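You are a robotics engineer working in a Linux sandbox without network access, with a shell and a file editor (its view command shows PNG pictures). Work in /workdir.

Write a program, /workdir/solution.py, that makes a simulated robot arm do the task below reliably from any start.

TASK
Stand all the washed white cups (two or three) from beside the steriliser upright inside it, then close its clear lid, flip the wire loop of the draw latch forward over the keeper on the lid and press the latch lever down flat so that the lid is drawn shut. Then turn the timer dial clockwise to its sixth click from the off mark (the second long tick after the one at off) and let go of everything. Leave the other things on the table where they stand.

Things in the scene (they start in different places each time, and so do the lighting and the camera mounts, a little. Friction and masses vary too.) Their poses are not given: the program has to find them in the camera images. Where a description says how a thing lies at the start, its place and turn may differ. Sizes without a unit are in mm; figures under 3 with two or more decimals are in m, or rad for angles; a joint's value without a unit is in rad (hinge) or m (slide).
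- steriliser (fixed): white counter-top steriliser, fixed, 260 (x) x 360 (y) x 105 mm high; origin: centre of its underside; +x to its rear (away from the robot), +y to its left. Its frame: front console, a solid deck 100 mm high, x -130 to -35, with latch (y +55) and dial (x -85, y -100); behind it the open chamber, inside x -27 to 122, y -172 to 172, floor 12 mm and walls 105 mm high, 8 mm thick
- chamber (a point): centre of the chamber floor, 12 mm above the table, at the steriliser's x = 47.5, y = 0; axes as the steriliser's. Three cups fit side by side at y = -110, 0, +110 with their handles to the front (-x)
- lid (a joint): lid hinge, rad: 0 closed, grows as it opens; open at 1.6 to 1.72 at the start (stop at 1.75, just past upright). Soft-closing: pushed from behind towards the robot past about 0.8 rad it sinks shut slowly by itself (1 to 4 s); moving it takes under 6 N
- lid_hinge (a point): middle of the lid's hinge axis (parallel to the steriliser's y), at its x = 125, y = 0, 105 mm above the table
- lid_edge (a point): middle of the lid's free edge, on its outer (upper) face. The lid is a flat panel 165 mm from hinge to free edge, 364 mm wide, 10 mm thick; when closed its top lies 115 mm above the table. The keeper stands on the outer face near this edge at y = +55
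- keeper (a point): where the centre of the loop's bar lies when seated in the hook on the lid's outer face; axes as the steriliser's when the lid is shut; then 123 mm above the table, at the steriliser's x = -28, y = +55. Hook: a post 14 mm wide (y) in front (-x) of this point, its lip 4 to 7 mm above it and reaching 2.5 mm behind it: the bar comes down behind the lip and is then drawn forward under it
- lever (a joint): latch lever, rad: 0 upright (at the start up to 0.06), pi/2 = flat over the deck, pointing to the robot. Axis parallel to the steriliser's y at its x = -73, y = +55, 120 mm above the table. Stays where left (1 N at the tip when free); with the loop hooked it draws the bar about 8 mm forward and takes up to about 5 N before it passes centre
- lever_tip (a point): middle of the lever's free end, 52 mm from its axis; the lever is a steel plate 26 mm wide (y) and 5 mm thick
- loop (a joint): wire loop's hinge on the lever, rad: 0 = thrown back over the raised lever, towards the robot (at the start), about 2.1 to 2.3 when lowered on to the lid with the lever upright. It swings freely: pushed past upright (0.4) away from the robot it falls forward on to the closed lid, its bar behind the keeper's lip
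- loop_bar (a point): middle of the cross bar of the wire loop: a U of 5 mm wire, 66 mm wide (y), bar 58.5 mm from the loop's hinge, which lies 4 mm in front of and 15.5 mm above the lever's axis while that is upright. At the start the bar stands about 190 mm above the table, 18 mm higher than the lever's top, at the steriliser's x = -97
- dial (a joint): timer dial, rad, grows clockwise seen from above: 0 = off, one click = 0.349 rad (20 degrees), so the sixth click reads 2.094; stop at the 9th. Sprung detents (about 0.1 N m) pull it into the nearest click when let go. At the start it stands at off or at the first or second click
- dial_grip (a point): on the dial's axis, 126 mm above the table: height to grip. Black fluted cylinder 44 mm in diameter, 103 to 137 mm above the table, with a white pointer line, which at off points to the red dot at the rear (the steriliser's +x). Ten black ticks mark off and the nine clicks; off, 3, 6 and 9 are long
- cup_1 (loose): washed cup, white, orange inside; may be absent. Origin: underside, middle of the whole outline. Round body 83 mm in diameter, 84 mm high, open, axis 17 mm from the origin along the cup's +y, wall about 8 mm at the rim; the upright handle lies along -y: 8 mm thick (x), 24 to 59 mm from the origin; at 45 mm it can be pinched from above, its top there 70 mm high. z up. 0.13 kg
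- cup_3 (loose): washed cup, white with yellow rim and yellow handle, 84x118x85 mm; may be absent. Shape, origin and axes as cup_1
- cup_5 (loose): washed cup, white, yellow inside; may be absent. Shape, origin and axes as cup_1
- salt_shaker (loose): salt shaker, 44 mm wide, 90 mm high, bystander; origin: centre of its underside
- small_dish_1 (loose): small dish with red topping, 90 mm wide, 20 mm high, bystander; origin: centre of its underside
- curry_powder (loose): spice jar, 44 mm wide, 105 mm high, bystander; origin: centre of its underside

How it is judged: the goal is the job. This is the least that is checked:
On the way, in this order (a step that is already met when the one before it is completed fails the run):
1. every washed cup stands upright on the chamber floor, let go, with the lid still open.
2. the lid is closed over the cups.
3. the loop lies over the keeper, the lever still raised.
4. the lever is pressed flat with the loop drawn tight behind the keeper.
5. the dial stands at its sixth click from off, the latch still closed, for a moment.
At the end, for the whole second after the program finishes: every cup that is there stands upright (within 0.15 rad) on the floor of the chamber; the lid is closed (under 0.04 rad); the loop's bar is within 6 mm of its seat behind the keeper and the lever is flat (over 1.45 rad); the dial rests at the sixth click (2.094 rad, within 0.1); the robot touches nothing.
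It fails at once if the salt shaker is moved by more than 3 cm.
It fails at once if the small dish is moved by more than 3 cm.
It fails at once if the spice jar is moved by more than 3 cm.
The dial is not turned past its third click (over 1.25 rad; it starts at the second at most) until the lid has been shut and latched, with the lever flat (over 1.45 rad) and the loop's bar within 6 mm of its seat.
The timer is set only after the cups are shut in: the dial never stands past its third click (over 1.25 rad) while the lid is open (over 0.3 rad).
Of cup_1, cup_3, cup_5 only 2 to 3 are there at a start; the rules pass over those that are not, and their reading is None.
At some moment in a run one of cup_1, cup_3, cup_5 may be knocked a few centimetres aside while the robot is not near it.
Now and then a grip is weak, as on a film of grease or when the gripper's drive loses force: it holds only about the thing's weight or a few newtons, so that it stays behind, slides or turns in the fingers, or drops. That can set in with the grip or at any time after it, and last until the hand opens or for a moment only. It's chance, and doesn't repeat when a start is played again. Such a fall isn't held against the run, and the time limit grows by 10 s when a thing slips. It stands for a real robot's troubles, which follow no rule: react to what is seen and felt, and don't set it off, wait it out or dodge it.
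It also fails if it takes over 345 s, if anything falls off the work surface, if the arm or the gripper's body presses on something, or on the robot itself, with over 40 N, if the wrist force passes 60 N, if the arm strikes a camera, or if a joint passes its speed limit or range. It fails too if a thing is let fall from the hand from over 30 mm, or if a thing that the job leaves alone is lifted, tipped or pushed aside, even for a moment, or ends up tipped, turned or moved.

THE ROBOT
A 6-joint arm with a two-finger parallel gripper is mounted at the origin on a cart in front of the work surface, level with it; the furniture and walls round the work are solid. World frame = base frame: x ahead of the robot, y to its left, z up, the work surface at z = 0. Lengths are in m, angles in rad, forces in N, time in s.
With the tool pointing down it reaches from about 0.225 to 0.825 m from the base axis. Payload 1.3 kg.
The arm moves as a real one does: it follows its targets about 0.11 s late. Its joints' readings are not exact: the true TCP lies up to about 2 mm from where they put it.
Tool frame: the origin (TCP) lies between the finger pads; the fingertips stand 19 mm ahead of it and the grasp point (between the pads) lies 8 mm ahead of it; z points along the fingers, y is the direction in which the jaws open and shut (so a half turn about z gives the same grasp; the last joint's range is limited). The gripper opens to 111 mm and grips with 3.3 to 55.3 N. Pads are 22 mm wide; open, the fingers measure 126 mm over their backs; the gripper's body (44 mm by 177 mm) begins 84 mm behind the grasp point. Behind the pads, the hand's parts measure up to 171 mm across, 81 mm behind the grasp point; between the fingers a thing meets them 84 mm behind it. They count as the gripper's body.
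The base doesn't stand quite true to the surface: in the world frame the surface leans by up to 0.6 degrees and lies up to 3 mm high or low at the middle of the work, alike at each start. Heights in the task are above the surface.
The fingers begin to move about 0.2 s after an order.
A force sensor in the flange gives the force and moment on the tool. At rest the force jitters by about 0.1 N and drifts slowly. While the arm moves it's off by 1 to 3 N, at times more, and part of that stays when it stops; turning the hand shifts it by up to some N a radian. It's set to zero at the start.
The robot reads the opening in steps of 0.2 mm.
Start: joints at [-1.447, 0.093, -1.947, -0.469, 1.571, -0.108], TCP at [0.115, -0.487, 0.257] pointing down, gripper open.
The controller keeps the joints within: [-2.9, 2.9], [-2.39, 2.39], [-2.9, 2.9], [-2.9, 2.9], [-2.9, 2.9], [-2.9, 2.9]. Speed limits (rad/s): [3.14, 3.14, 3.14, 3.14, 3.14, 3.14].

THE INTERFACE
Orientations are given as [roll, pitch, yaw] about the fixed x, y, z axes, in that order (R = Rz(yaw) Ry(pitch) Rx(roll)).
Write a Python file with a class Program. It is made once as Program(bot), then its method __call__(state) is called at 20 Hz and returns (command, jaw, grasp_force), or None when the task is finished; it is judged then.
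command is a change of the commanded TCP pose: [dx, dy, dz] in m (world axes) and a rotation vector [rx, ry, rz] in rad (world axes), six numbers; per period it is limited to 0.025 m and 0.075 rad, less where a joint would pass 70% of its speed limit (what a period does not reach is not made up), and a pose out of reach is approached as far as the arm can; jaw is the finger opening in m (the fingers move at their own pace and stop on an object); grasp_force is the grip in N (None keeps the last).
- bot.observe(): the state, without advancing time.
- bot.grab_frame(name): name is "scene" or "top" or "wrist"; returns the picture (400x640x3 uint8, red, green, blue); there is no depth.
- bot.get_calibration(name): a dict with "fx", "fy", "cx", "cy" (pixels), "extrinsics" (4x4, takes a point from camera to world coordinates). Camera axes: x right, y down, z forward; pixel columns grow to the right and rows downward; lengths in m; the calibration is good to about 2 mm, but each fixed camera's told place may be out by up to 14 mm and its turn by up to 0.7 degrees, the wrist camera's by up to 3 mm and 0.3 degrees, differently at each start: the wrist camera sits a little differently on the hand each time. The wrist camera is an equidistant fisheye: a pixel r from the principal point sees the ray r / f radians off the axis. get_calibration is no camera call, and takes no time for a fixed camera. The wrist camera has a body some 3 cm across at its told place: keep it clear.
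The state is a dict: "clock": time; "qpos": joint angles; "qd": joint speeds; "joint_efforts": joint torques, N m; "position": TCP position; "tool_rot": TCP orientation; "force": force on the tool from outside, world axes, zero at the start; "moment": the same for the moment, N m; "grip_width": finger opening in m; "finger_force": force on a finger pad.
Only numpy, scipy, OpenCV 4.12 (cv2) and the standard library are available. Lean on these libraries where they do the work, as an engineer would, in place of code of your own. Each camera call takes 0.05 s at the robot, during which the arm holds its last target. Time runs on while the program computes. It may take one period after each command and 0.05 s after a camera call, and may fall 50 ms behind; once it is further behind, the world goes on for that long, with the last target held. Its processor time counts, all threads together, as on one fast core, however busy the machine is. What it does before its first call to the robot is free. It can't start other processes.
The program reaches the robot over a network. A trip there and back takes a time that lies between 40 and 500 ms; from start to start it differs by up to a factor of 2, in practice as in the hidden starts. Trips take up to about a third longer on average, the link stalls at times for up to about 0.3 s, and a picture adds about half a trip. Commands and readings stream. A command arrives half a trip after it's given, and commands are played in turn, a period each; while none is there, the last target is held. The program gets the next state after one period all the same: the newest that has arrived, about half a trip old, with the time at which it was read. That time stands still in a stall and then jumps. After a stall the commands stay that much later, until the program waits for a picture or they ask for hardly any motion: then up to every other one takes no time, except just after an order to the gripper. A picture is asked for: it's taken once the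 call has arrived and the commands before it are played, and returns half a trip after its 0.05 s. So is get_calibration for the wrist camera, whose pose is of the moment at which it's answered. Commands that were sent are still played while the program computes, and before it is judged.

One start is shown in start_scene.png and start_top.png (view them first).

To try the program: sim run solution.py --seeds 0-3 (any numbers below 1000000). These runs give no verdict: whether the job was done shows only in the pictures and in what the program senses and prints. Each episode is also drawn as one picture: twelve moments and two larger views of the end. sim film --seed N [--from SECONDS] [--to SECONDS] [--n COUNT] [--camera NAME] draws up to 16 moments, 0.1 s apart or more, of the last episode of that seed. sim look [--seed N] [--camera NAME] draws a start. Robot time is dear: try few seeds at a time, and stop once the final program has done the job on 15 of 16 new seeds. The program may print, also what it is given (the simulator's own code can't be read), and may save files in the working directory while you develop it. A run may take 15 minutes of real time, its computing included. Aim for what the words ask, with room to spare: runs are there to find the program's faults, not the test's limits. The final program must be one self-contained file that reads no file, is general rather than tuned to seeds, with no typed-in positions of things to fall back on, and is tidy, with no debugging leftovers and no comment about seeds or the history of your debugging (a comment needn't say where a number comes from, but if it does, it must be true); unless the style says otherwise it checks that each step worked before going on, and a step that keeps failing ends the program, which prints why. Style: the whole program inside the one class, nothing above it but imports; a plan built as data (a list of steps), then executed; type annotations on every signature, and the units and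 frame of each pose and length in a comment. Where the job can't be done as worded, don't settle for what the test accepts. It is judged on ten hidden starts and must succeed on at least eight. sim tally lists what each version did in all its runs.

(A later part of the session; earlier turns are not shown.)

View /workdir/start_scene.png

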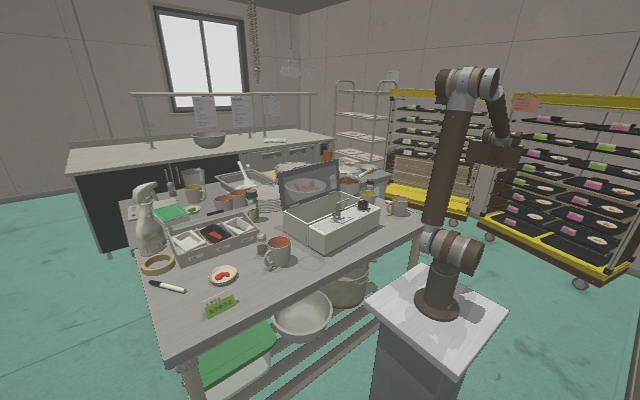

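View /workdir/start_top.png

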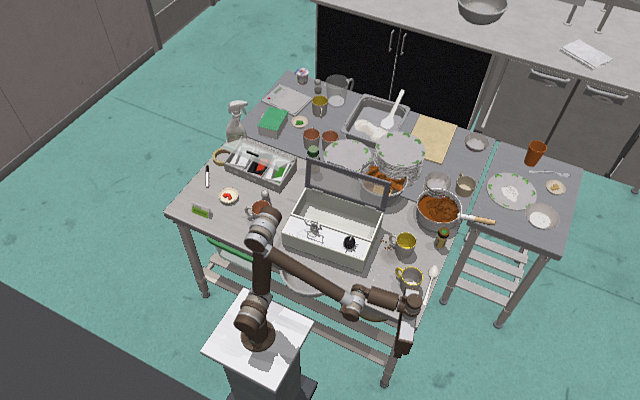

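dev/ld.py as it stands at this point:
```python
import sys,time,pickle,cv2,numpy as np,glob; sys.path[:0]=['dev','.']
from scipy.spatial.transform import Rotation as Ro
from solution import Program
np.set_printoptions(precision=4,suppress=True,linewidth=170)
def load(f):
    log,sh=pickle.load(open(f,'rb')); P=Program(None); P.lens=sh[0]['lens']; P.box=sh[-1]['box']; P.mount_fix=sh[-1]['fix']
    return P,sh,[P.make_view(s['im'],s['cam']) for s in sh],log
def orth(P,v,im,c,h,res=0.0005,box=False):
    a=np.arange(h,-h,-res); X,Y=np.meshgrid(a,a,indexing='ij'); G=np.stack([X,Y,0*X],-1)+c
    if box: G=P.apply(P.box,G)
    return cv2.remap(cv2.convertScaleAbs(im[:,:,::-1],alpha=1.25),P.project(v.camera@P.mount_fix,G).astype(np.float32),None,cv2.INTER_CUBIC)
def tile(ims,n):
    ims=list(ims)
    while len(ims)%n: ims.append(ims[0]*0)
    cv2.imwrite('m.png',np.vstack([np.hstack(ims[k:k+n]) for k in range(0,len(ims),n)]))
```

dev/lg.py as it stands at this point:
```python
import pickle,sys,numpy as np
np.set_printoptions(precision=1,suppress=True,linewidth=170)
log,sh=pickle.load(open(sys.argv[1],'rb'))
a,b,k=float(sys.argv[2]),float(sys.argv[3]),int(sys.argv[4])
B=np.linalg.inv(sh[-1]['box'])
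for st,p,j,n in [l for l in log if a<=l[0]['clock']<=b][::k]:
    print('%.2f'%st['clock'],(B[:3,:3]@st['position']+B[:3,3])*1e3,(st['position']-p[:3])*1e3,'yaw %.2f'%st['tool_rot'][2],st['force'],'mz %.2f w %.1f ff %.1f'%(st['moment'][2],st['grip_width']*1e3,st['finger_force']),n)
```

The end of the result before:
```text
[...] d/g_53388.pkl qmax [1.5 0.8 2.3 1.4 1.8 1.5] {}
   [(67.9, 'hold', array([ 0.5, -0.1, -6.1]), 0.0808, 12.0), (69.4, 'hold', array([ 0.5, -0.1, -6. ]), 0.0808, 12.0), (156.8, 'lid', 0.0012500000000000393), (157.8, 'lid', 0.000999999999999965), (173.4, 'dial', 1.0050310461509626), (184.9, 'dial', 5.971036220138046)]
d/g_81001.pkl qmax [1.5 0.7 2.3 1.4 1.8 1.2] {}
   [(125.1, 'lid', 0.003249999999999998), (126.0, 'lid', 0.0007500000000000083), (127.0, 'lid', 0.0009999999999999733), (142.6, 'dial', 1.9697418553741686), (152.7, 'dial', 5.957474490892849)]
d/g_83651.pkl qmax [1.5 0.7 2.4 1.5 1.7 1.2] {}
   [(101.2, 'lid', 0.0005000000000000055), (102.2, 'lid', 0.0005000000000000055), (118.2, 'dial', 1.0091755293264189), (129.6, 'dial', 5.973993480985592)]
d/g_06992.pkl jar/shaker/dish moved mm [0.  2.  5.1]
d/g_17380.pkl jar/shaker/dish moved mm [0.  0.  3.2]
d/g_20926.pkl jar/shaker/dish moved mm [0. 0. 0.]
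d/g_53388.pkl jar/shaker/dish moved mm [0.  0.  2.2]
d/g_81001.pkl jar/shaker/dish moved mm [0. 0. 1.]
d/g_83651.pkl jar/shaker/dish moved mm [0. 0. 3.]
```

```bash
cd /workdir; cat > dev/by2.py <<'E'
from ld import *
o=[]
for f in sys.argv[1:]:
    P,sh,V,log=load(f); sc=[i for i,s in enumerate(sh) if s['who']=='scan' and s['cam'][1,3]>0.2]
    g=P.grid((.3,.62,.2,.6),P.box[2,3]+0.02,0.001); I=[cv2.remap(sh[k]['im'],P.project(V[k].camera@P.mount_fix,g).astype(np.float32),None,cv2.INTER_LINEAR) for k in (sc[0],sc[-1])]
    im=I[1].astype(float); m=(im[...,0]>2.3*im[...,1])&(im[...,0]>60)&(im[...,1]<1.35*im[...,2]); c=np.median(np.argwhere(m),0).astype(int)
    R=[(i[...,0].astype(np.float32)-i[...,1])/(i[...,0]+20.) for i in I]; R=[r.astype(np.float32) for r in R]
    t=R[1][c[0]-25:c[0]+25,c[1]-25:c[1]+25]; r=cv2.matchTemplate(R[0],t,cv2.TM_CCOEFF_NORMED); p=np.array(np.unravel_index(r.argmax(),r.shape))+25
    print(f,p-c,round(float(r.max()),2))
E
python3 dev/by2.py d/g_*.pkl d/f_*.pkl; python3 dev/lg.py d/g_06992.pkl 49.5 52.5 2 | cut -c1-140
sim run solution.py --seeds 206-210
```

```text
d/g_06992.pkl [0 0] 1.0
d/g_17380.pkl [0 0] 1.0
d/g_20926.pkl [0 0] 1.0
d/g_53388.pkl [0 0] 1.0
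d/g_81001.pkl [0 0] 1.0
d/g_83651.pkl [0 0] 1.0
d/f_22955.pkl [0 0] 1.0
d/f_23578.pkl [0 0] 1.0
d/f_52392.pkl [0 0] 1.0
d/f_78520.pkl [0 0] 1.0
50.05 [-36.6   1.2 336.5] [0.3 2.4 0.7] yaw -0.06 [ 0.3 -0.7  0.1] mz 0.02 w 90.9 ff 0.0 load/inspect/travel/move
50.17 [-36.6   1.3 336.5] [ 3.3 14.5  0.7] yaw -0.06 [ 0.3 -0.8 -0. ] mz 0.02 w 90.9 ff 0.0 load/inspect/travel/move
50.27 [-36.6   1.3 336.5] [ 8.8 36.3  0.7] yaw -0.05 [ 0.5 -0.5 -0.1] mz 0.02 w 90.9 ff 0.0 load/inspect/travel/move
50.37 [-36.6   1.2 336.5] [14.9 60.5  0.7] yaw -0.05 [ 0.1 -0.7  0. ] mz 0.01 w 90.9 ff 0.0 load/inspect/travel/move
50.46 [-36.3   0.5 336.6] [21.2 83.9  0.7] yaw -0.05 [ 1.7  5.2 -0.1] mz -0.01 w 98.6 ff 0.0 load/inspect/travel/move
50.46 [-36.3   0.5 336.6] [ 27.2 108.1   0.7] yaw -0.05 [ 1.7  5.2 -0.1] mz -0.01 w 98.6 ff 0.0 load/inspect/travel/move
50.67 [-43.8 -46.7 336.7] [23.3 85.7  0.7] yaw -0.07 [-0.6 -0.4 -0.5] mz 0.00 w 110.9 ff 0.0 load/inspect/travel/move
50.76 [-47.8 -63.7 336.8] [24.5 93.1  0.6] yaw -0.09 [-1.5 -2.9  0.2] mz 0.00 w 110.9 ff 0.0 load/inspect/travel/move
50.86 [-48.5 -67.8 336.8] [ 29.6 113.2   0.7] yaw -0.09 [0.2 4.9 0.5] mz 0.03 w 110.9 ff 0.0 load/inspect/travel/move
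50.95 [-55.8 -96.3 337.2] [ 26.8 109.4   0.9] yaw -0.10 [0.3 1.3 0.1] mz 0.02 w 111.1 ff 0.0 load/inspect/travel/move
51.07 [ -61.4 -124.9  337.8] [ 25.7 105.3   1.3] yaw -0.12 [-0.7  0.7  0.9] mz 0.00 w 111.1 ff 0.0 load/inspect/travel/move
51.17 [ -66.5 -149.6  337.9] [ 25.3 105.2   1.4] yaw -0.13 [-0.6  0.2  0.5] mz 0.02 w 111.1 ff 0.0 load/inspect/travel/move
51.25 [ -70.5 -170.1  338.1] [ 26.3 109.1   1.5] yaw -0.14 [-0.1  0.5  0.8] mz 0.00 w 111.1 ff 0.0 load/inspect/travel/move
51.36 [ -75.6 -196.5  338.2] [ 25.  103.8   4.9] yaw -0.15 [ 0.8 -1.5  0.1] mz 0.01 w 111.1 ff 0.0 load/inspect/travel/move
51.45 [ -79.9 -219.   338.3] [22.2 92.6 18.6] yaw -0.16 [ 0.5 -0.5  0.2] mz 0.01 w 111.1 ff 0.0 load/inspect/travel/move
51.57 [ -85.4 -247.5  338.5] [15.7 66.4 41.5] yaw -0.17 [ 0.8  0.5 -0.3] mz 0.01 w 111.1 ff 0.0 load/inspect/travel/move
51.66 [ -89.7 -269.9  338.6] [10.1 44.2 66. ] yaw -0.18 [ 0.5 -0.4  0.5] mz 0.02 w 111.1 ff 0.0 load/inspect/travel/move
51.73 [ -93.3 -287.7  337.8] [ 5.5 26.7 83.4] yaw -0.19 [-0.6  0.7  0.7] mz 0.01 w 111.1 ff 0.0 load/inspect/travel/move
51.87 [ -97.2 -310.1  327.1] [ 0.5  4.6 79.3] yaw -0.20 [ 1.5 -1.2  0.3] mz -0.00 w 111.1 ff 0.0 load/inspect/travel/move
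51.97 [ -96.8 -316.8  310.6] [ 0.6 -2.1 63.2] yaw -0.20 [ 0.3 -0.6  0.6] mz -0.01 w 111.1 ff 0.0 load/inspect/look/settle
52.04 [ -96.9 -316.7  291.3] [ 0.6 -1.9 43.9] yaw -0.20 [0.5 0.6 0.1] mz 0.01 w 111.1 ff 0.0 load/inspect/look/settle
52.16 [ -97.4 -316.7  265.9] [ 0.4 -1.7 18.5] yaw -0.20 [ 1.1 -1.   0.5] mz 0.02 w 111.1 ff 0.0 load/inspect/look/settle
52.24 [ -97.6 -316.5  255.5] [ 0.2 -1.6  8.1] yaw -0.20 [ 0.7 -0.9 -0.5] mz 0.02 w 111.1 ff 0.0 load/inspect/look/settle
52.35 [ -97.4 -316.6  251.6] [ 0.4 -1.7  4.2] yaw -0.20 [ 0.7 -0.4  0. ] mz 0.02 w 111.1 ff 0.0 load/inspect/look/settle
52.45 [ -97.6 -316.3  250.2] [ 0.3 -1.3  2.8] yaw -0.20 [ 0.5 -0.1  0.2] mz -0.01 w 111.1 ff 0.0 load/inspect/look/settle
seed 206: ran (190.11 s, 2.01 s of it while the program computed)
  peaks (forces smoothed over 0.04 s; joint_speed as a share of its limit): {'wrist_N': 17.48, 'joint_speed': 0.38}
  printed:
    47 s: try 1 to load the first cup: the grip on the cup is weak.
    72 s: try 2 to load the first cup: the grip on the cup is weak.
    Done after 188 s: 2 cups shut in, timer set.
seed 207: ran (158.26 s, 2.46 s of it while the program computed)
  peaks (forces smoothed over 0.04 s; joint_speed as a share of its limit): {'wrist_N': 17.04, 'joint_speed': 0.42}
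  printed:
    Done after 157 s: 3 cups shut in, timer set.
seed 208: ran (184.62 s, 2.99 s of it while the program computed)
  peaks (forces smoothed over 0.04 s; joint_speed as a share of its limit): {'wrist_N': 16.23, 'joint_speed': 0.37}
  printed:
    32 s: try 1 to load the first cup: the cup has moved.
    Done after 183 s: 3 cups shut in, timer set.
seed 209: ran (167.07 s, 3.27 s of it while the program computed)
  peaks (forces smoothed over 0.04 s; joint_speed as a share of its limit): {'wrist_N': 16.94, 'joint_speed': 0.37}
  printed:
    Done after 166 s: 3 cups shut in, timer set.
seed 210: ran (128.47 s, 1.49 s of it while the program computed)
  peaks (forces smoothed over 0.04 s; joint_speed as a share of its limit): {'wrist_N': 16.78, 'joint_speed': 0.38}
  printed:
    Done after 127 s: 2 cups shut in, timer set.
seed 206 drawn, picture: /workdir/pics/film_46_206.png
seed 207 drawn, picture: /workdir/pics/film_46_207.png
seed 208 drawn, picture: /workdir/pics/film_46_208.png
seed 209 drawn, picture: /workdir/pics/film_46_209.png
seed 210 drawn, picture: /workdir/pics/film_46_210.png
5 run
```

```bash
cd /workdir; sim film --seed 206 --from 35 --to 46 --n 12 --camera wrist; cp pics/part_5_206.png m2.png; cat > dev/injD.txt <<'E'
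NAME='iD'
class Program(_Rec):
    def plan(s): return super().plan()[:4]
    def held_shift(s,v,c):
        r=super().held_shift(v,c); print('hold',r,s.state['grip_width'],s.state['finger_force']); return r
E
cat solution.py dev/rec.txt dev/injD.txt > dev/iD.py; sim run dev/iD.py --seeds 206; python3 - <<'E'
import pickle,glob,numpy as np
np.set_printoptions(precision=1,suppress=True)
for f in sorted(glob.glob('d/g_*')):
    n=[s['notes'] for s in pickle.load(open(f,'rb'))[1] if 'notes' in s][-1]; print([round(float(np.linalg.norm(x[2])),1) for x in n if x[1]=='hold'])
E
```

View /workdir/m2.png

```text
picture: /workdir/pics/part_5_206.png
seed 206: ran (82.48 s, 1.34 s of it while the program computed)
  peaks (forces smoothed over 0.04 s; joint_speed as a share of its limit): {'wrist_N': 6.57, 'joint_speed': 0.37}
  printed:
    28 grasp [-0.1035  0.2826] handle 1.64 yaw 1.64 gap 0.085
    hold [-0.0001  0.0002  0.0004] 0.0808 12.000138759929797
    41 spot [0.031 0.108] 0.0
    hold [ 0.0001 -0.0003  0.0009] 0.0808 11.999848317892017
    57 grasp [ 0.1079 -0.3468] handle 2.16 yaw -0.98 gap 0.069
    hold [ 0.0003 -0.0005 -0.0002] 0.0808 12.00134908857617
    hold [ 0.0005 -0.0002 -0.0001] 0.0808 12.000853783993755
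    71 spot [ 0.058 -0.108] 0.0
    hold [ 0.0006 -0.0002 -0.    ] 0.0808 12.000282383478478
    Done after 81 s: 2 cups shut in, timer set.
    tag 27608
seed 206 drawn, picture: /workdir/pics/film_47_206.png
1 run
[0.9, 1.1, 1.6, 1.7, 1.7]
[0.8, 0.9, 0.6, 0.7, 0.6]
[0.4, 1.0, 1.1, 0.8, 1.0, 0.9, 0.7, 0.6]
[2.0, 1.3, 6.1, 6.0, 2.0, 1.6, 1.3, 1.3, 0.8, 0.9]
[1.4, 1.0, 0.6, 0.8, 0.6, 1.4, 1.1, 0.5]
[1.7, 1.6, 1.1, 1.0, 1.0]
```

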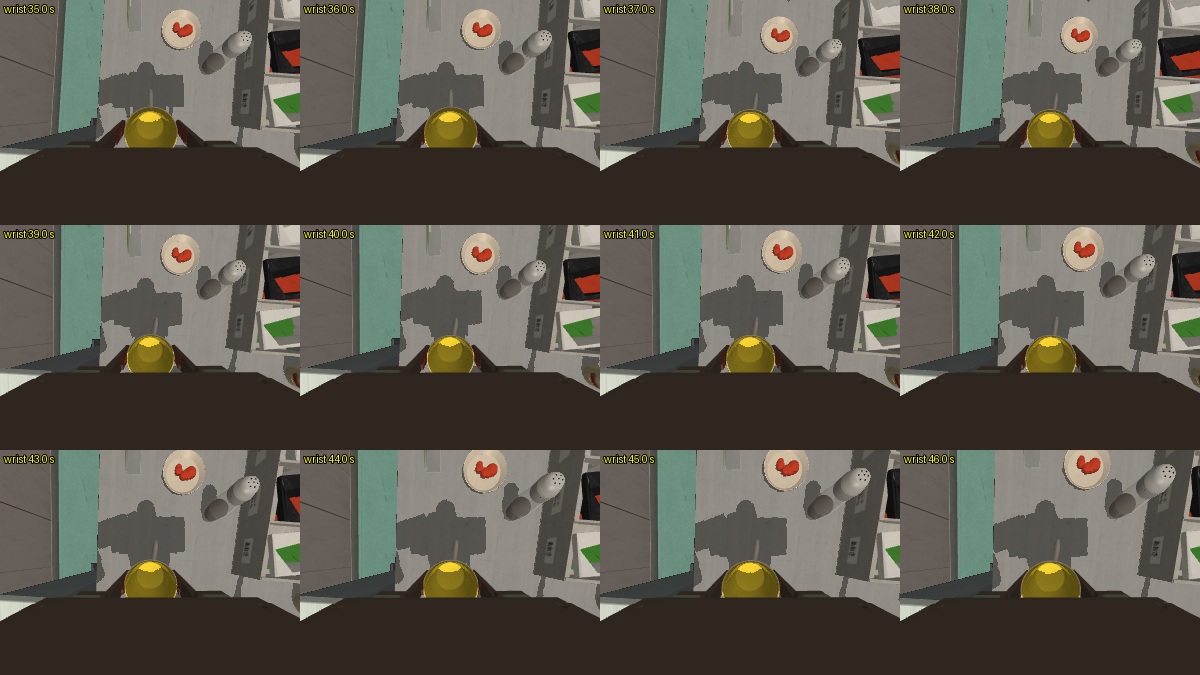

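```bash
cd /workdir; sim run solution.py --seeds 211-215; md5sum solution.py; python3 - <<'E'
import cv2,glob,numpy as np
o=[]
for s in range(200,216):
    f=sorted(glob.glob(f'pics/film_*_{s}.png'),key=lambda f:int(f.split('_')[1]))[0]; im=cv2.imread(f)
    c=cv2.resize(im[690:940,0:600],None,fx=0.8,fy=0.8,interpolation=cv2.INTER_AREA); cv2.putText(c,str(s),(5,190),0,0.6,(0,0,255),2); o.append(c)
cv2.imwrite('m.png',np.vstack([np.hstack(o[k:k+4]) for k in range(0,16,4)]))
E
```

View /workdir/m.png

```text
seed 211: ran (171.07 s, 3.15 s of it while the program computed)
  peaks (forces smoothed over 0.04 s; joint_speed as a share of its limit): {'wrist_N': 18.86, 'joint_speed': 0.38}
  printed:
    Done after 170 s: 3 cups shut in, timer set.
seed 212: ran (139.36 s, 1.97 s of it while the program computed)
  peaks (forces smoothed over 0.04 s; joint_speed as a share of its limit): {'wrist_N': 14.26, 'joint_speed': 0.38}
  printed:
    Done after 138 s: 2 cups shut in, timer set.
seed 213: ran (127.64 s, 1.99 s of it while the program computed)
  peaks (forces smoothed over 0.04 s; joint_speed as a share of its limit): {'wrist_N': 17.0, 'joint_speed': 0.39}
  printed:
    Done after 126 s: 2 cups shut in, timer set.
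seed 214: ran (131.14 s, 1.71 s of it while the program computed)
  peaks (forces smoothed over 0.04 s; joint_speed as a share of its limit): {'wrist_N': 18.14, 'joint_speed': 0.37}
  printed:
    Done after 130 s: 2 cups shut in, timer set.
seed 215: ran (167.57 s, 2.53 s of it while the program computed)
  peaks (forces smoothed over 0.04 s; joint_speed as a share of its limit): {'wrist_N': 17.79, 'joint_speed': 0.38}
  printed:
    Done after 166 s: 3 cups shut in, timer set.
seed 211 drawn, picture: /workdir/pics/film_52_211.png
seed 212 drawn, picture: /workdir/pics/film_52_212.png
seed 213 drawn, picture: /workdir/pics/film_52_213.png
seed 214 drawn, picture: /workdir/pics/film_52_214.png
seed 215 drawn, picture: /workdir/pics/film_52_215.png
5 run
7eaf2b61c179c903d250ccb879f85b5a  solution.py
```

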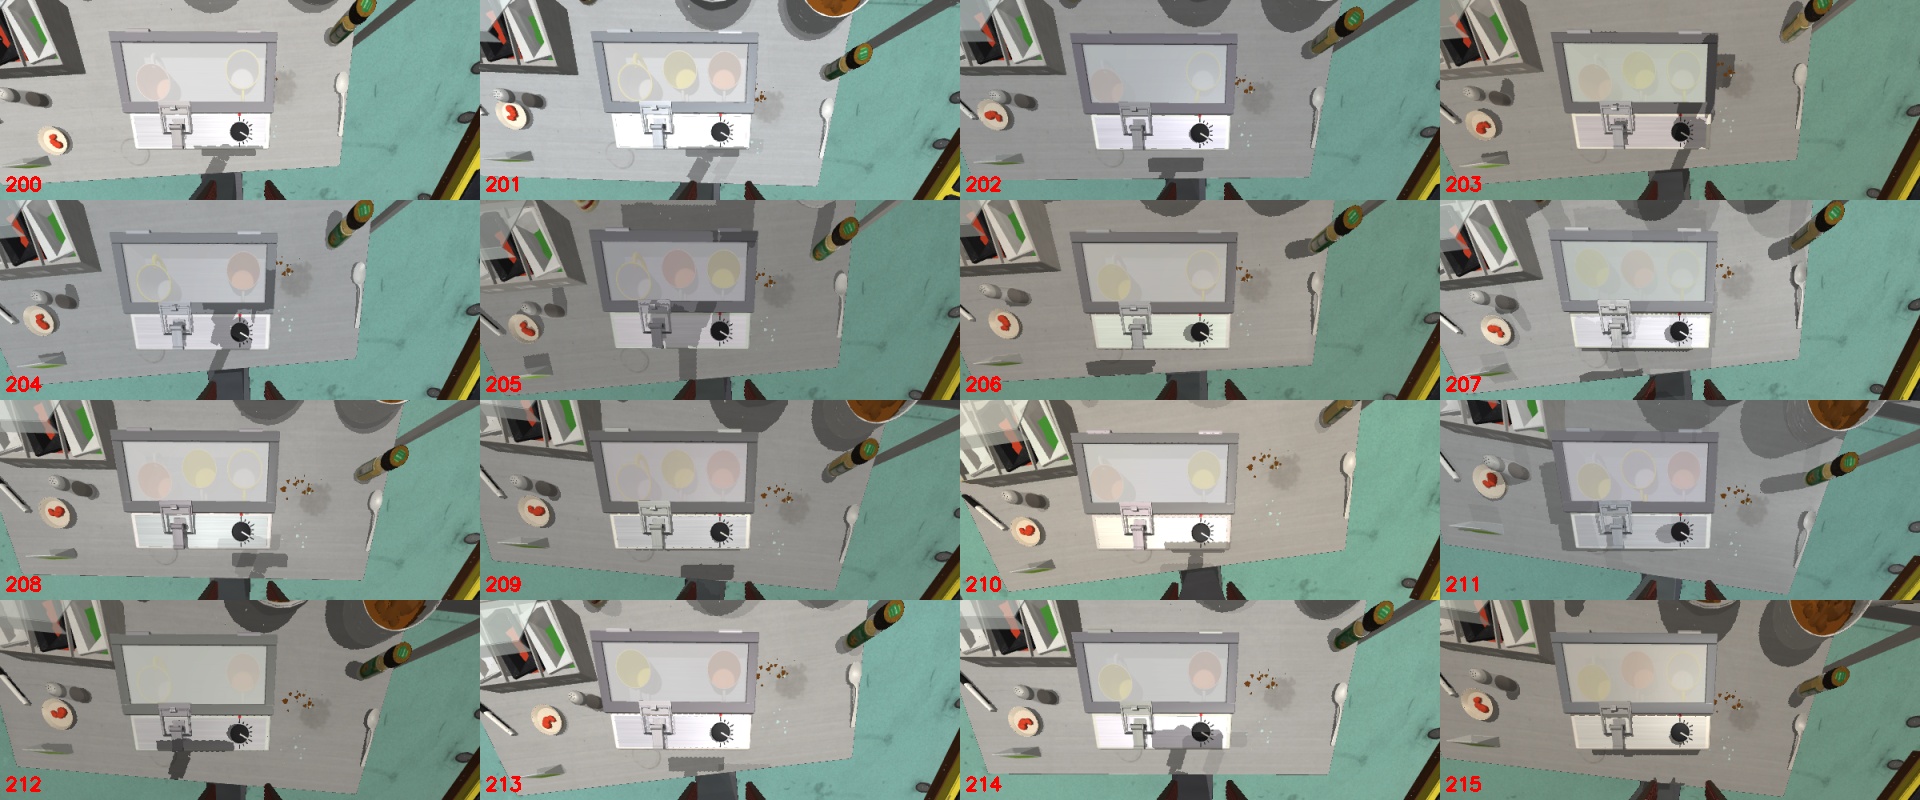

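```bash
cd /workdir; python3 - <<'E'
import ast,re
src=open('solution.py').read(); t=ast.parse(src)
print([type(n).__name__ for n in t.body])
fs=[n for n in ast.walk(t) if isinstance(n,ast.FunctionDef)]
print('unannotated',[f.name for f in fs if f.returns is None or any(a.annotation is None and a.arg!='self' for a in f.args.args+f.args.kwonlyargs+([f.args.vararg] if f.args.vararg else []))],'lambdas',sum(isinstance(n,ast.Lambda) for n in ast.walk(t)))
names=[f.name for f in fs]+re.findall(r'^    ([A-Z_]+) =',src,re.M)
print('unused',[n for n in names if len(re.findall(r'\b'+n+r'\b',src))<2], len(src.splitlines()),max(map(len,src.splitlines())))
E
grep -nE "print\(|dbg|seed|open\(" solution.py; sim tally | tail -25
```

```text
['ImportFrom', 'ImportFrom', 'Import', 'Import', 'ImportFrom', 'ImportFrom', 'ImportFrom', 'ClassDef']
unannotated [] lambdas 0
unused ['__init__', '__call__'] 1054 118
148:                    print(f"{self.state['clock']:.0f} s: try {attempt} to {step.name}: {reason}.")
150:                print(f"Giving up: could not {step.name}, because {reason}.")
153:        print(f"Done after {self.state['clock']:.0f} s: {self.count} cups shut in, timer set.")
versions 1-3: 4 runs
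version 4, dev/full.py: 2 runs, on seeds 0-1; peak wrist force 20 N, highest fall 0 mm, largest shift of a thing to be left alone 0 mm
version 5, dev/full.py: 6 runs, on seeds 2-7; peak wrist force 25 N, highest fall 0 mm, largest shift of a thing to be left alone 0 mm
version 6, dev/full.py: 6 runs, on seeds 2,5,8-11; peak wrist force 21 N, highest fall 0 mm, largest shift of a thing to be left alone 0 mm
version 7, dev/iA.py: 1 runs, on seeds 11; peak wrist force 7 N, highest fall 130 mm, largest shift of a thing to be left alone 0 mm
version 8, dev/iB.py: 1 runs, on seeds 9; peak wrist force 7 N, highest fall 0 mm, largest shift of a thing to be left alone 0 mm
version 9, dev/full.py: 4 runs, on seeds 20,22,24,49; peak wrist force 17 N, highest fall 0 mm, largest shift of a thing to be left alone 0 mm
version 10, dev/full.py: 4 runs, on seeds 100-103; peak wrist force 18 N, highest fall 0 mm, largest shift of a thing to be left alone 1 mm
version 11, solution.py: 6 runs, on seeds 104-109; peak wrist force 21 N, highest fall 128 mm, largest shift of a thing to be left alone 0 mm
version 12, dev/iC.py: 1 runs, on seeds 100; peak wrist force 21 N, highest fall 0 mm, largest shift of a thing to be left alone 0 mm
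version 13, dev/full.py: 6 runs, on seeds 200-205; peak wrist force 21 N, highest fall 0 mm, largest shift of a thing to be left alone 0 mm
version 14, solution.py as it stands: 10 runs, on seeds 206-215; peak wrist force 19 N, highest fall 0 mm, largest shift of a thing to be left alone 2 mm
version 15, dev/iD.py: 1 runs, on seeds 206; peak wrist force 7 N, highest fall 0 mm, largest shift of a thing to be left alone 0 mm
```

```bash
cd /workdir; for s in 100 101 102 103 207 208 209 210 211 212 213 214 215; do echo $s $(sim film --seed $s --from 0.5 --to 400 --n 2 --camera top | awk '{print $2}'); done > dev/ff.txt; cat dev/ff.txt | head -2; python3 - <<'E'
import cv2,numpy as np
o=[]
for l in open('dev/ff.txt'):
    s,f=l.split(); im=cv2.imread(f); h,w=im.shape[:2]
    a,b=im[:,:w//2],im[:,w//2:]
    d=np.abs(a.astype(int)-b).max(2); c=a.copy(); c[d>12]=(0,0,255)
    c=cv2.resize(c[int(h*.3):int(h*.8),int(w/2*.22):int(w/2*.8)],(470,300),interpolation=cv2.INTER_NEAREST); cv2.putText(c,s,(5,20),0,0.7,(0,255,255),2); o.append(c)
print(h,w)
while len(o)%4:o.append(o[0]*0)
cv2.imwrite('m.png',np.vstack([np.hstack(o[k:k+4]) for k in range(0,len(o),4)]))
E
```

View /workdir/m.png

```text
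100 /workdir/pics/part_6_100.png
101 /workdir/pics/part_7_101.png
450 1200
```

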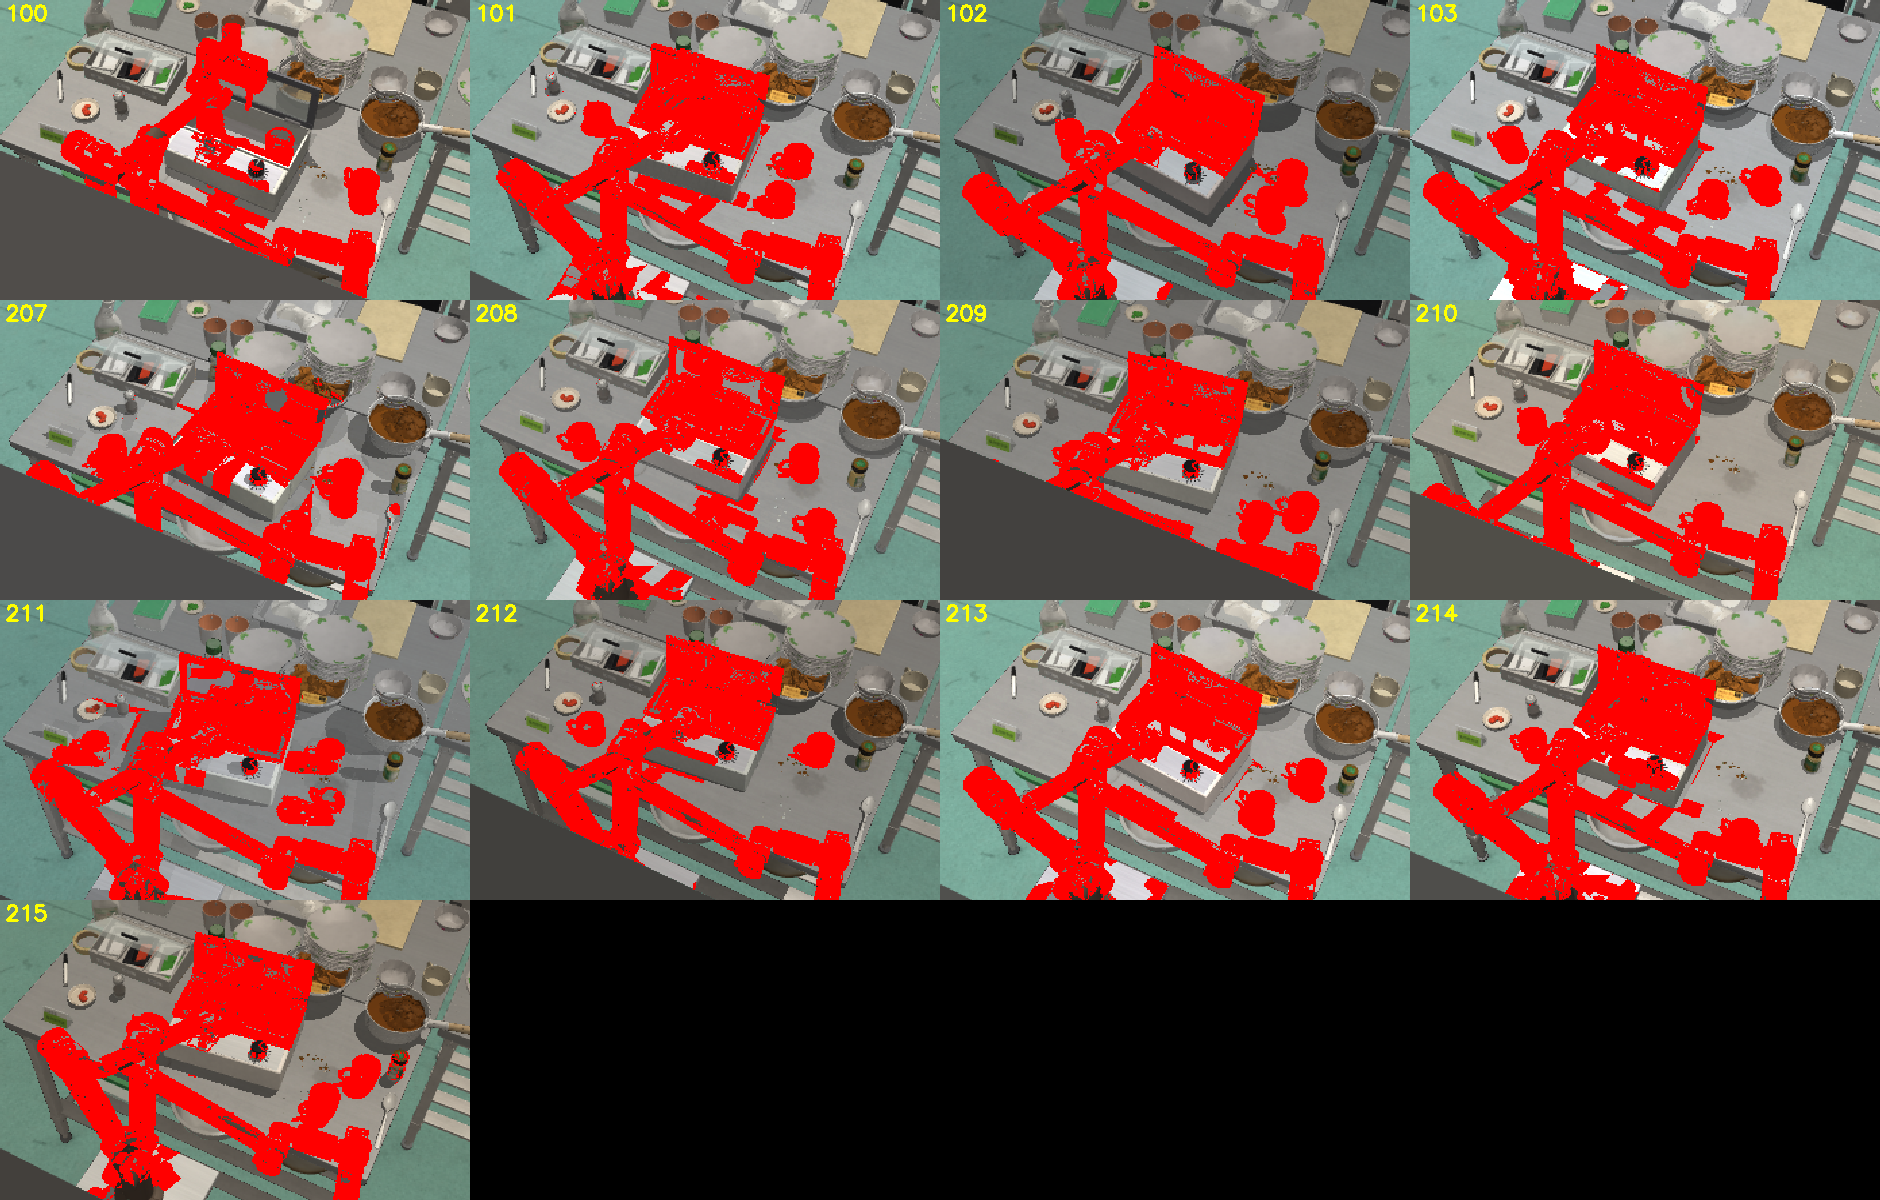

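```bash
cd /workdir; cat > dev/when.py <<'E'
import subprocess,cv2,numpy as np
def fr(a,b):
    f=subprocess.run(f'sim film --seed 215 --from {a} --to {b} --n 2 --camera top',shell=True,capture_output=True,text=True).stdout.split()[-1]
    im=cv2.imread(f); return im[:,:600],im[:,600:]
x=int(132+(398/470)*348); y=int(135+(165/300)*225)
ref=fr(0.5,1)[0]; o=[]
for t in range(10,170,20):
    for tt,im in zip((t,t+10),fr(t,t+10)):
        d=np.abs(im.astype(int)-ref).max(2)[y-11:y+11,x-8:x+8]; print(tt,(d>12).sum(),end=' | ')
        c=cv2.resize(im[y-45:y+45,x-60:x+30],None,fx=4,fy=4,interpolation=cv2.INTER_CUBIC); cv2.putText(c,str(tt),(5,20),0,0.7,(0,255,255),2); o.append(c)
cv2.imwrite('m.png',np.vstack([np.hstack(o[k:k+4]) for k in range(0,16,4)]))
E
python3 dev/when.py
```

View /workdir/m.png

```text
10 0 | 20 0 | 30 0 | 40 0 | 50 0 | 60 168 | 70 168 | 80 168 | 90 236 | 100 222 | 110 83 | 120 83 | 130 83 | 140 83 | 150 83 | 160 83 |
```

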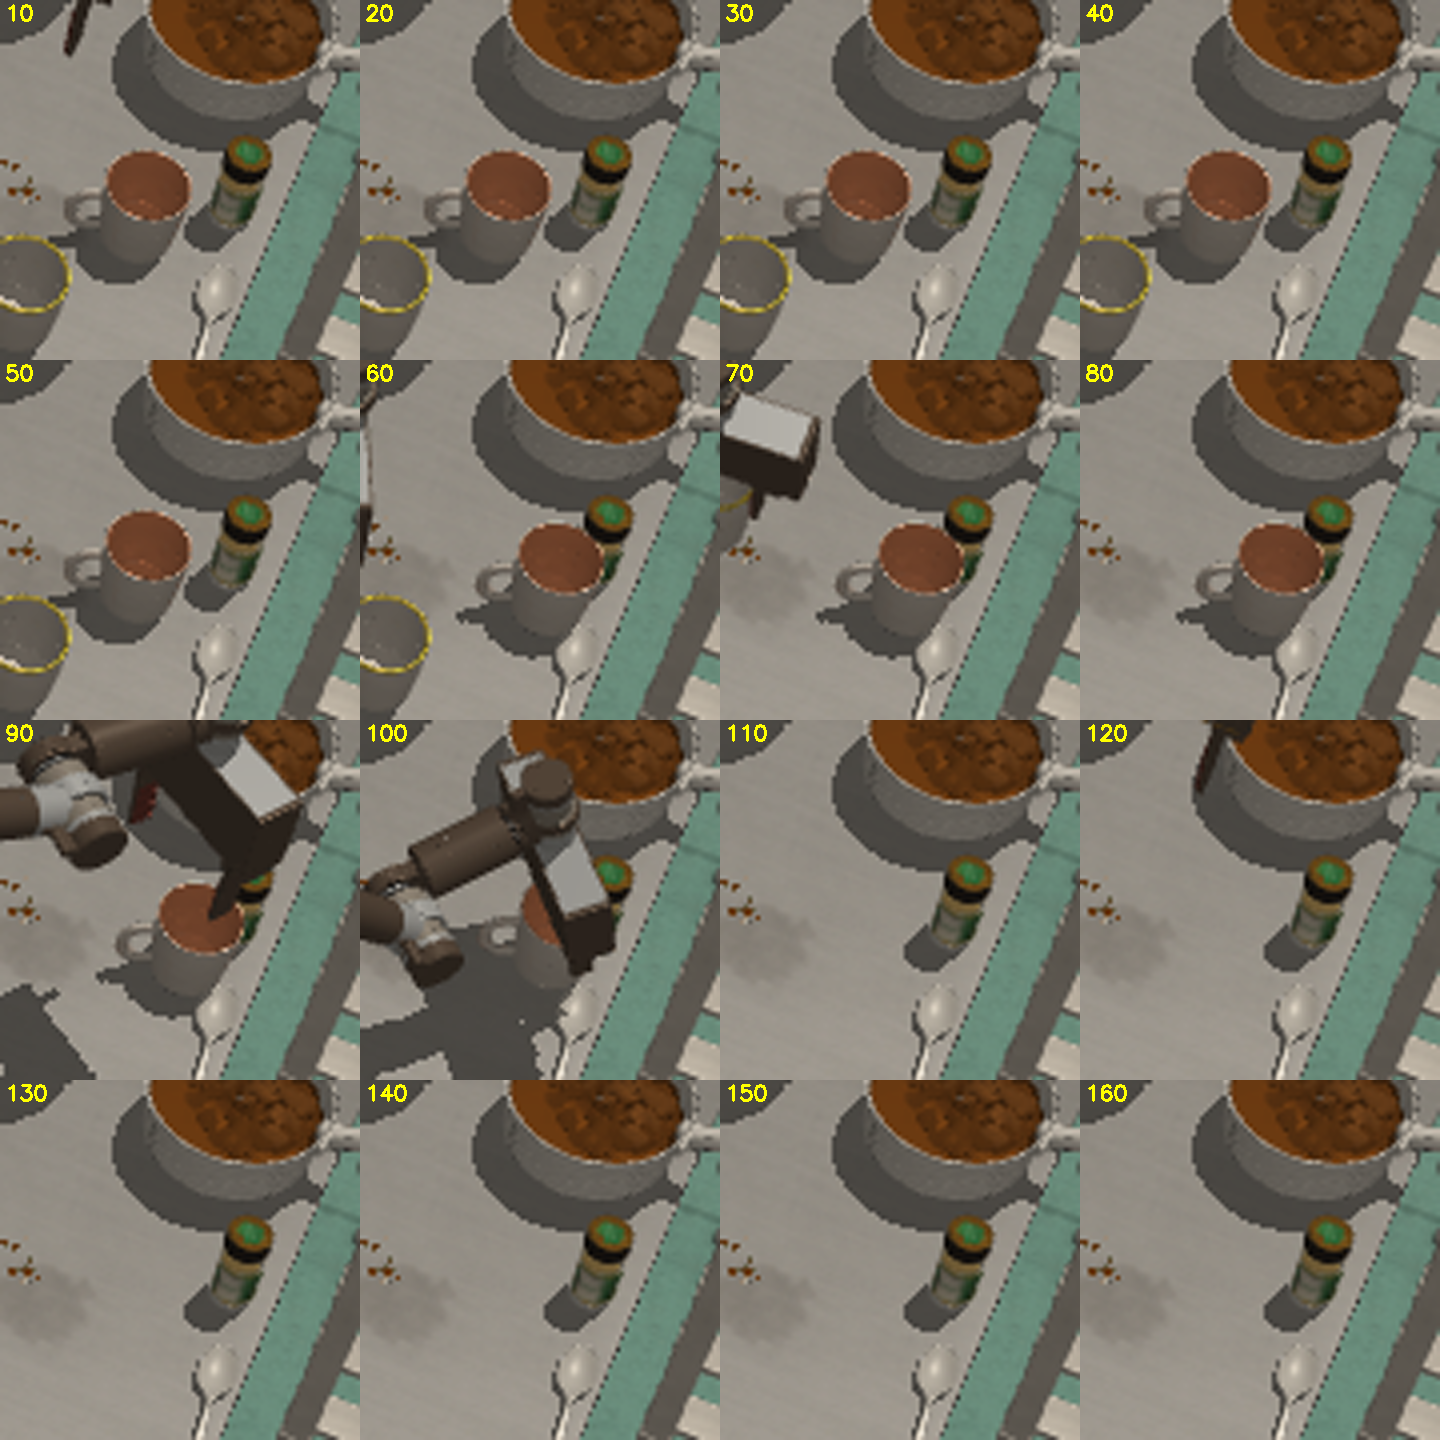

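```bash
cd /workdir && md5sum solution.py && cat dev/when.py && sim tally | tail -30; sim film --seed 215 --from 50 --to 110 --n 2 --camera top
```

```text
7eaf2b61c179c903d250ccb879f85b5a  solution.py
import subprocess,cv2,numpy as np
def fr(a,b):
    f=subprocess.run(f'sim film --seed 215 --from {a} --to {b} --n 2 --camera top',shell=True,capture_output=True,text=True).stdout.split()[-1]
    im=cv2.imread(f); return im[:,:600],im[:,600:]
x=int(132+(398/470)*348); y=int(135+(165/300)*225)
ref=fr(0.5,1)[0]; o=[]
for t in range(10,170,20):
    for tt,im in zip((t,t+10),fr(t,t+10)):
        d=np.abs(im.astype(int)-ref).max(2)[y-11:y+11,x-8:x+8]; print(tt,(d>12).sum(),end=' | ')
        c=cv2.resize(im[y-45:y+45,x-60:x+30],None,fx=4,fy=4,interpolation=cv2.INTER_CUBIC); cv2.putText(c,str(tt),(5,20),0,0.7,(0,255,255),2); o.append(c)
cv2.imwrite('m.png',np.vstack([np.hstack(o[k:k+4]) for k in range(0,16,4)]))
versions 1-3: 4 runs
version 4, dev/full.py: 2 runs, on seeds 0-1; peak wrist force 20 N, highest fall 0 mm, largest shift of a thing to be left alone 0 mm
version 5, dev/full.py: 6 runs, on seeds 2-7; peak wrist force 25 N, highest fall 0 mm, largest shift of a thing to be left alone 0 mm
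version 6, dev/full.py: 6 runs, on seeds 2,5,8-11; peak wrist force 21 N, highest fall 0 mm, largest shift of a thing to be left alone 0 mm
version 7, dev/iA.py: 1 runs, on seeds 11; peak wrist force 7 N, highest fall 130 mm, largest shift of a thing to be left alone 0 mm
version 8, dev/iB.py: 1 runs, on seeds 9; peak wrist force 7 N, highest fall 0 mm, largest shift of a thing to be left alone 0 mm
version 9, dev/full.py: 4 runs, on seeds 20,22,24,49; peak wrist force 17 N, highest fall 0 mm, largest shift of a thing to be left alone 0 mm
version 10, dev/full.py: 4 runs, on seeds 100-103; peak wrist force 18 N, highest fall 0 mm, largest shift of a thing to be left alone 1 mm
version 11, solution.py: 6 runs, on seeds 104-109; peak wrist force 21 N, highest fall 128 mm, largest shift of a thing to be left alone 0 mm
version 12, dev/iC.py: 1 runs, on seeds 100; peak wrist force 21 N, highest fall 0 mm, largest shift of a thing to be left alone 0 mm
version 13, dev/full.py: 6 runs, on seeds 200-205; peak wrist force 21 N, highest fall 0 mm, largest shift of a thing to be left alone 0 mm
version 14, solution.py as it stands: 10 runs, on seeds 206-215; peak wrist force 19 N, highest fall 0 mm, largest shift of a thing to be left alone 2 mm
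version 15, dev/iD.py: 1 runs, on seeds 206; peak wrist force 7 N, highest fall 0 mm, largest shift of a thing to be left alone 0 mm
picture: /workdir/pics/part_28_215.png
```

```bash
cd /workdir && cat > dev/when2.py <<'E'
import subprocess,cv2,numpy as np
def fr(a,b):
    f=subprocess.run(f'sim film --seed 215 --from {a} --to {b} --n 2 --camera top',shell=True,capture_output=True,text=True).stdout.split()[-1]
    im=cv2.imread(f); return im[:,:600],im[:,600:]
x=int(132+(398/470)*348); y=int(135+(165/300)*225)
ref=fr(0.5,1)[0]; o=[]
for a,b in ((40,50),(60,70),(80,90),(120,150)):
    for tt,im in zip((a,b),fr(a,b)):
        c=cv2.resize(im[y-25:y+25,x-30:x+20],None,fx=7,fy=7,interpolation=cv2.INTER_NEAREST); cv2.putText(c,str(tt),(5,20),0,0.7,(0,255,255),2)
        d=np.clip(np.abs(im.astype(int)-ref).max(2)*6,0,255).astype(np.uint8)[y-25:y+25,x-30:x+20]
        d=cv2.cvtColor(cv2.resize(d,None,fx=7,fy=7,interpolation=cv2.INTER_NEAREST),cv2.COLOR_GRAY2BGR)
        o.append(np.vstack([c,d]))
cv2.imwrite('m.png',np.vstack([np.hstack(o[:4]),np.hstack(o[4:])]))
E
python3 dev/when2.py
```

View /workdir/m.png

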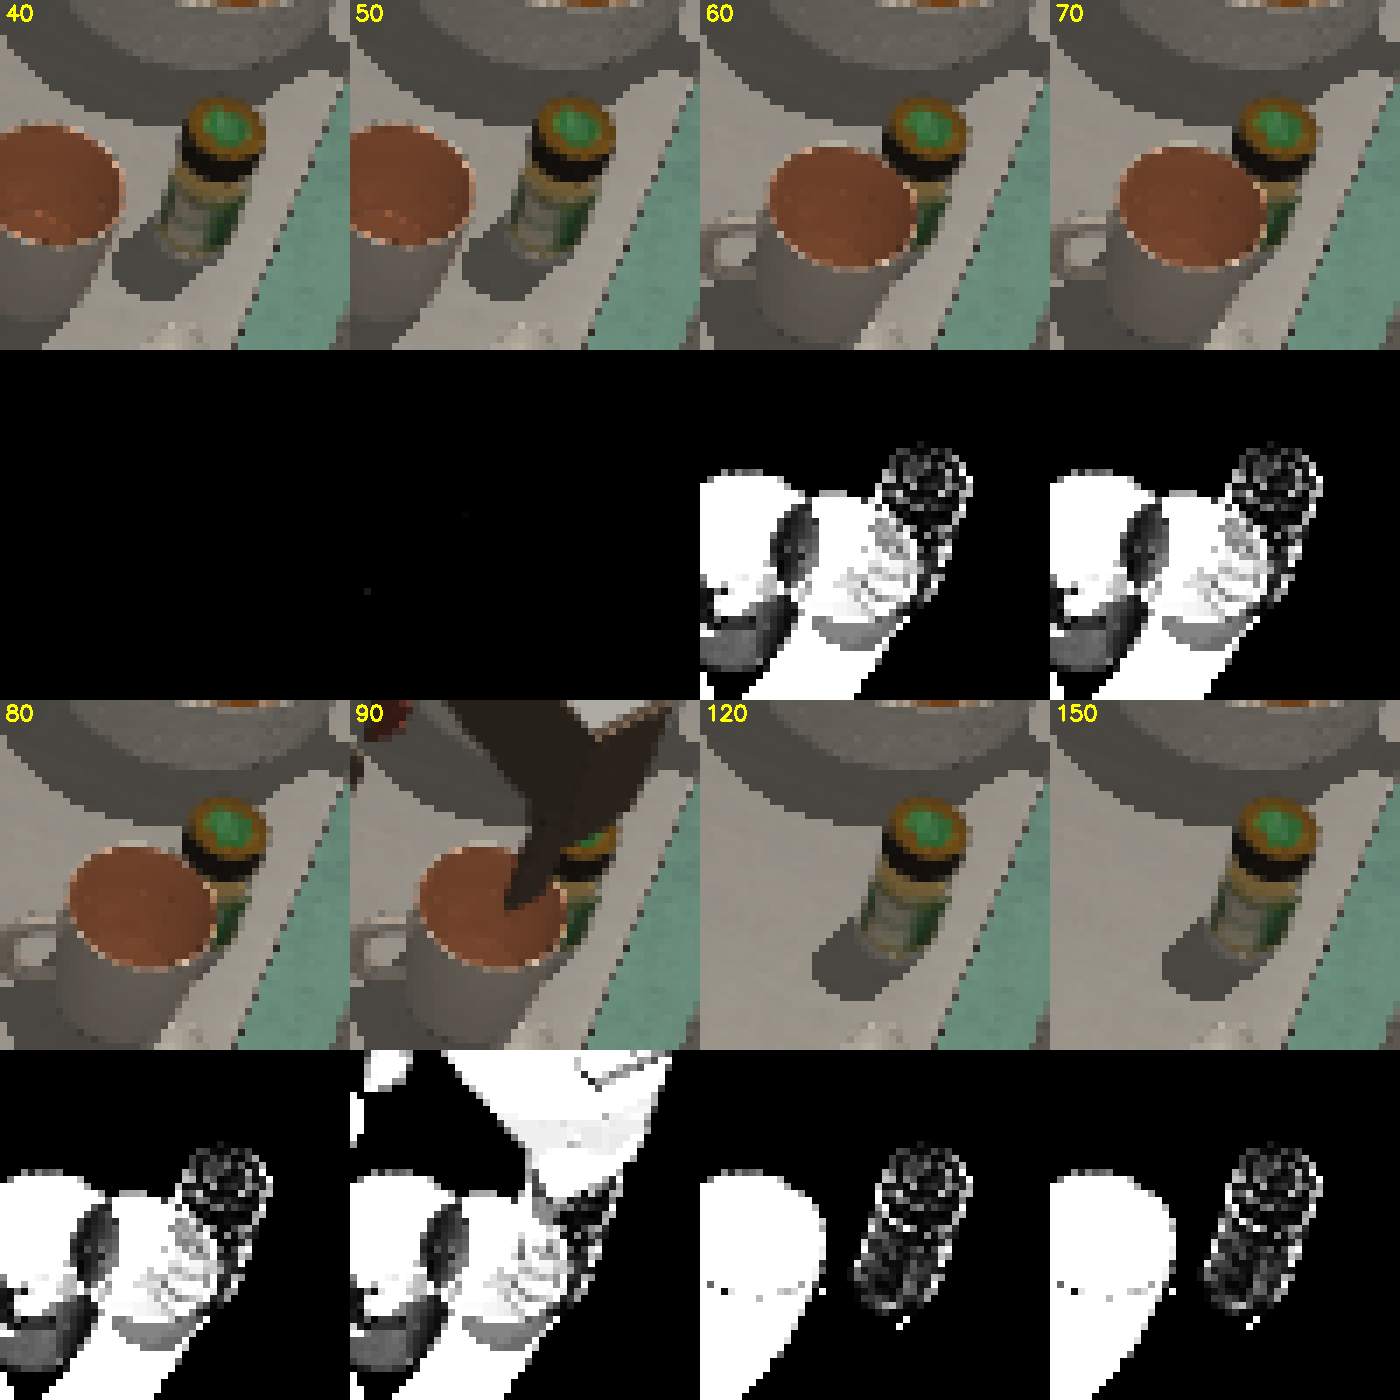

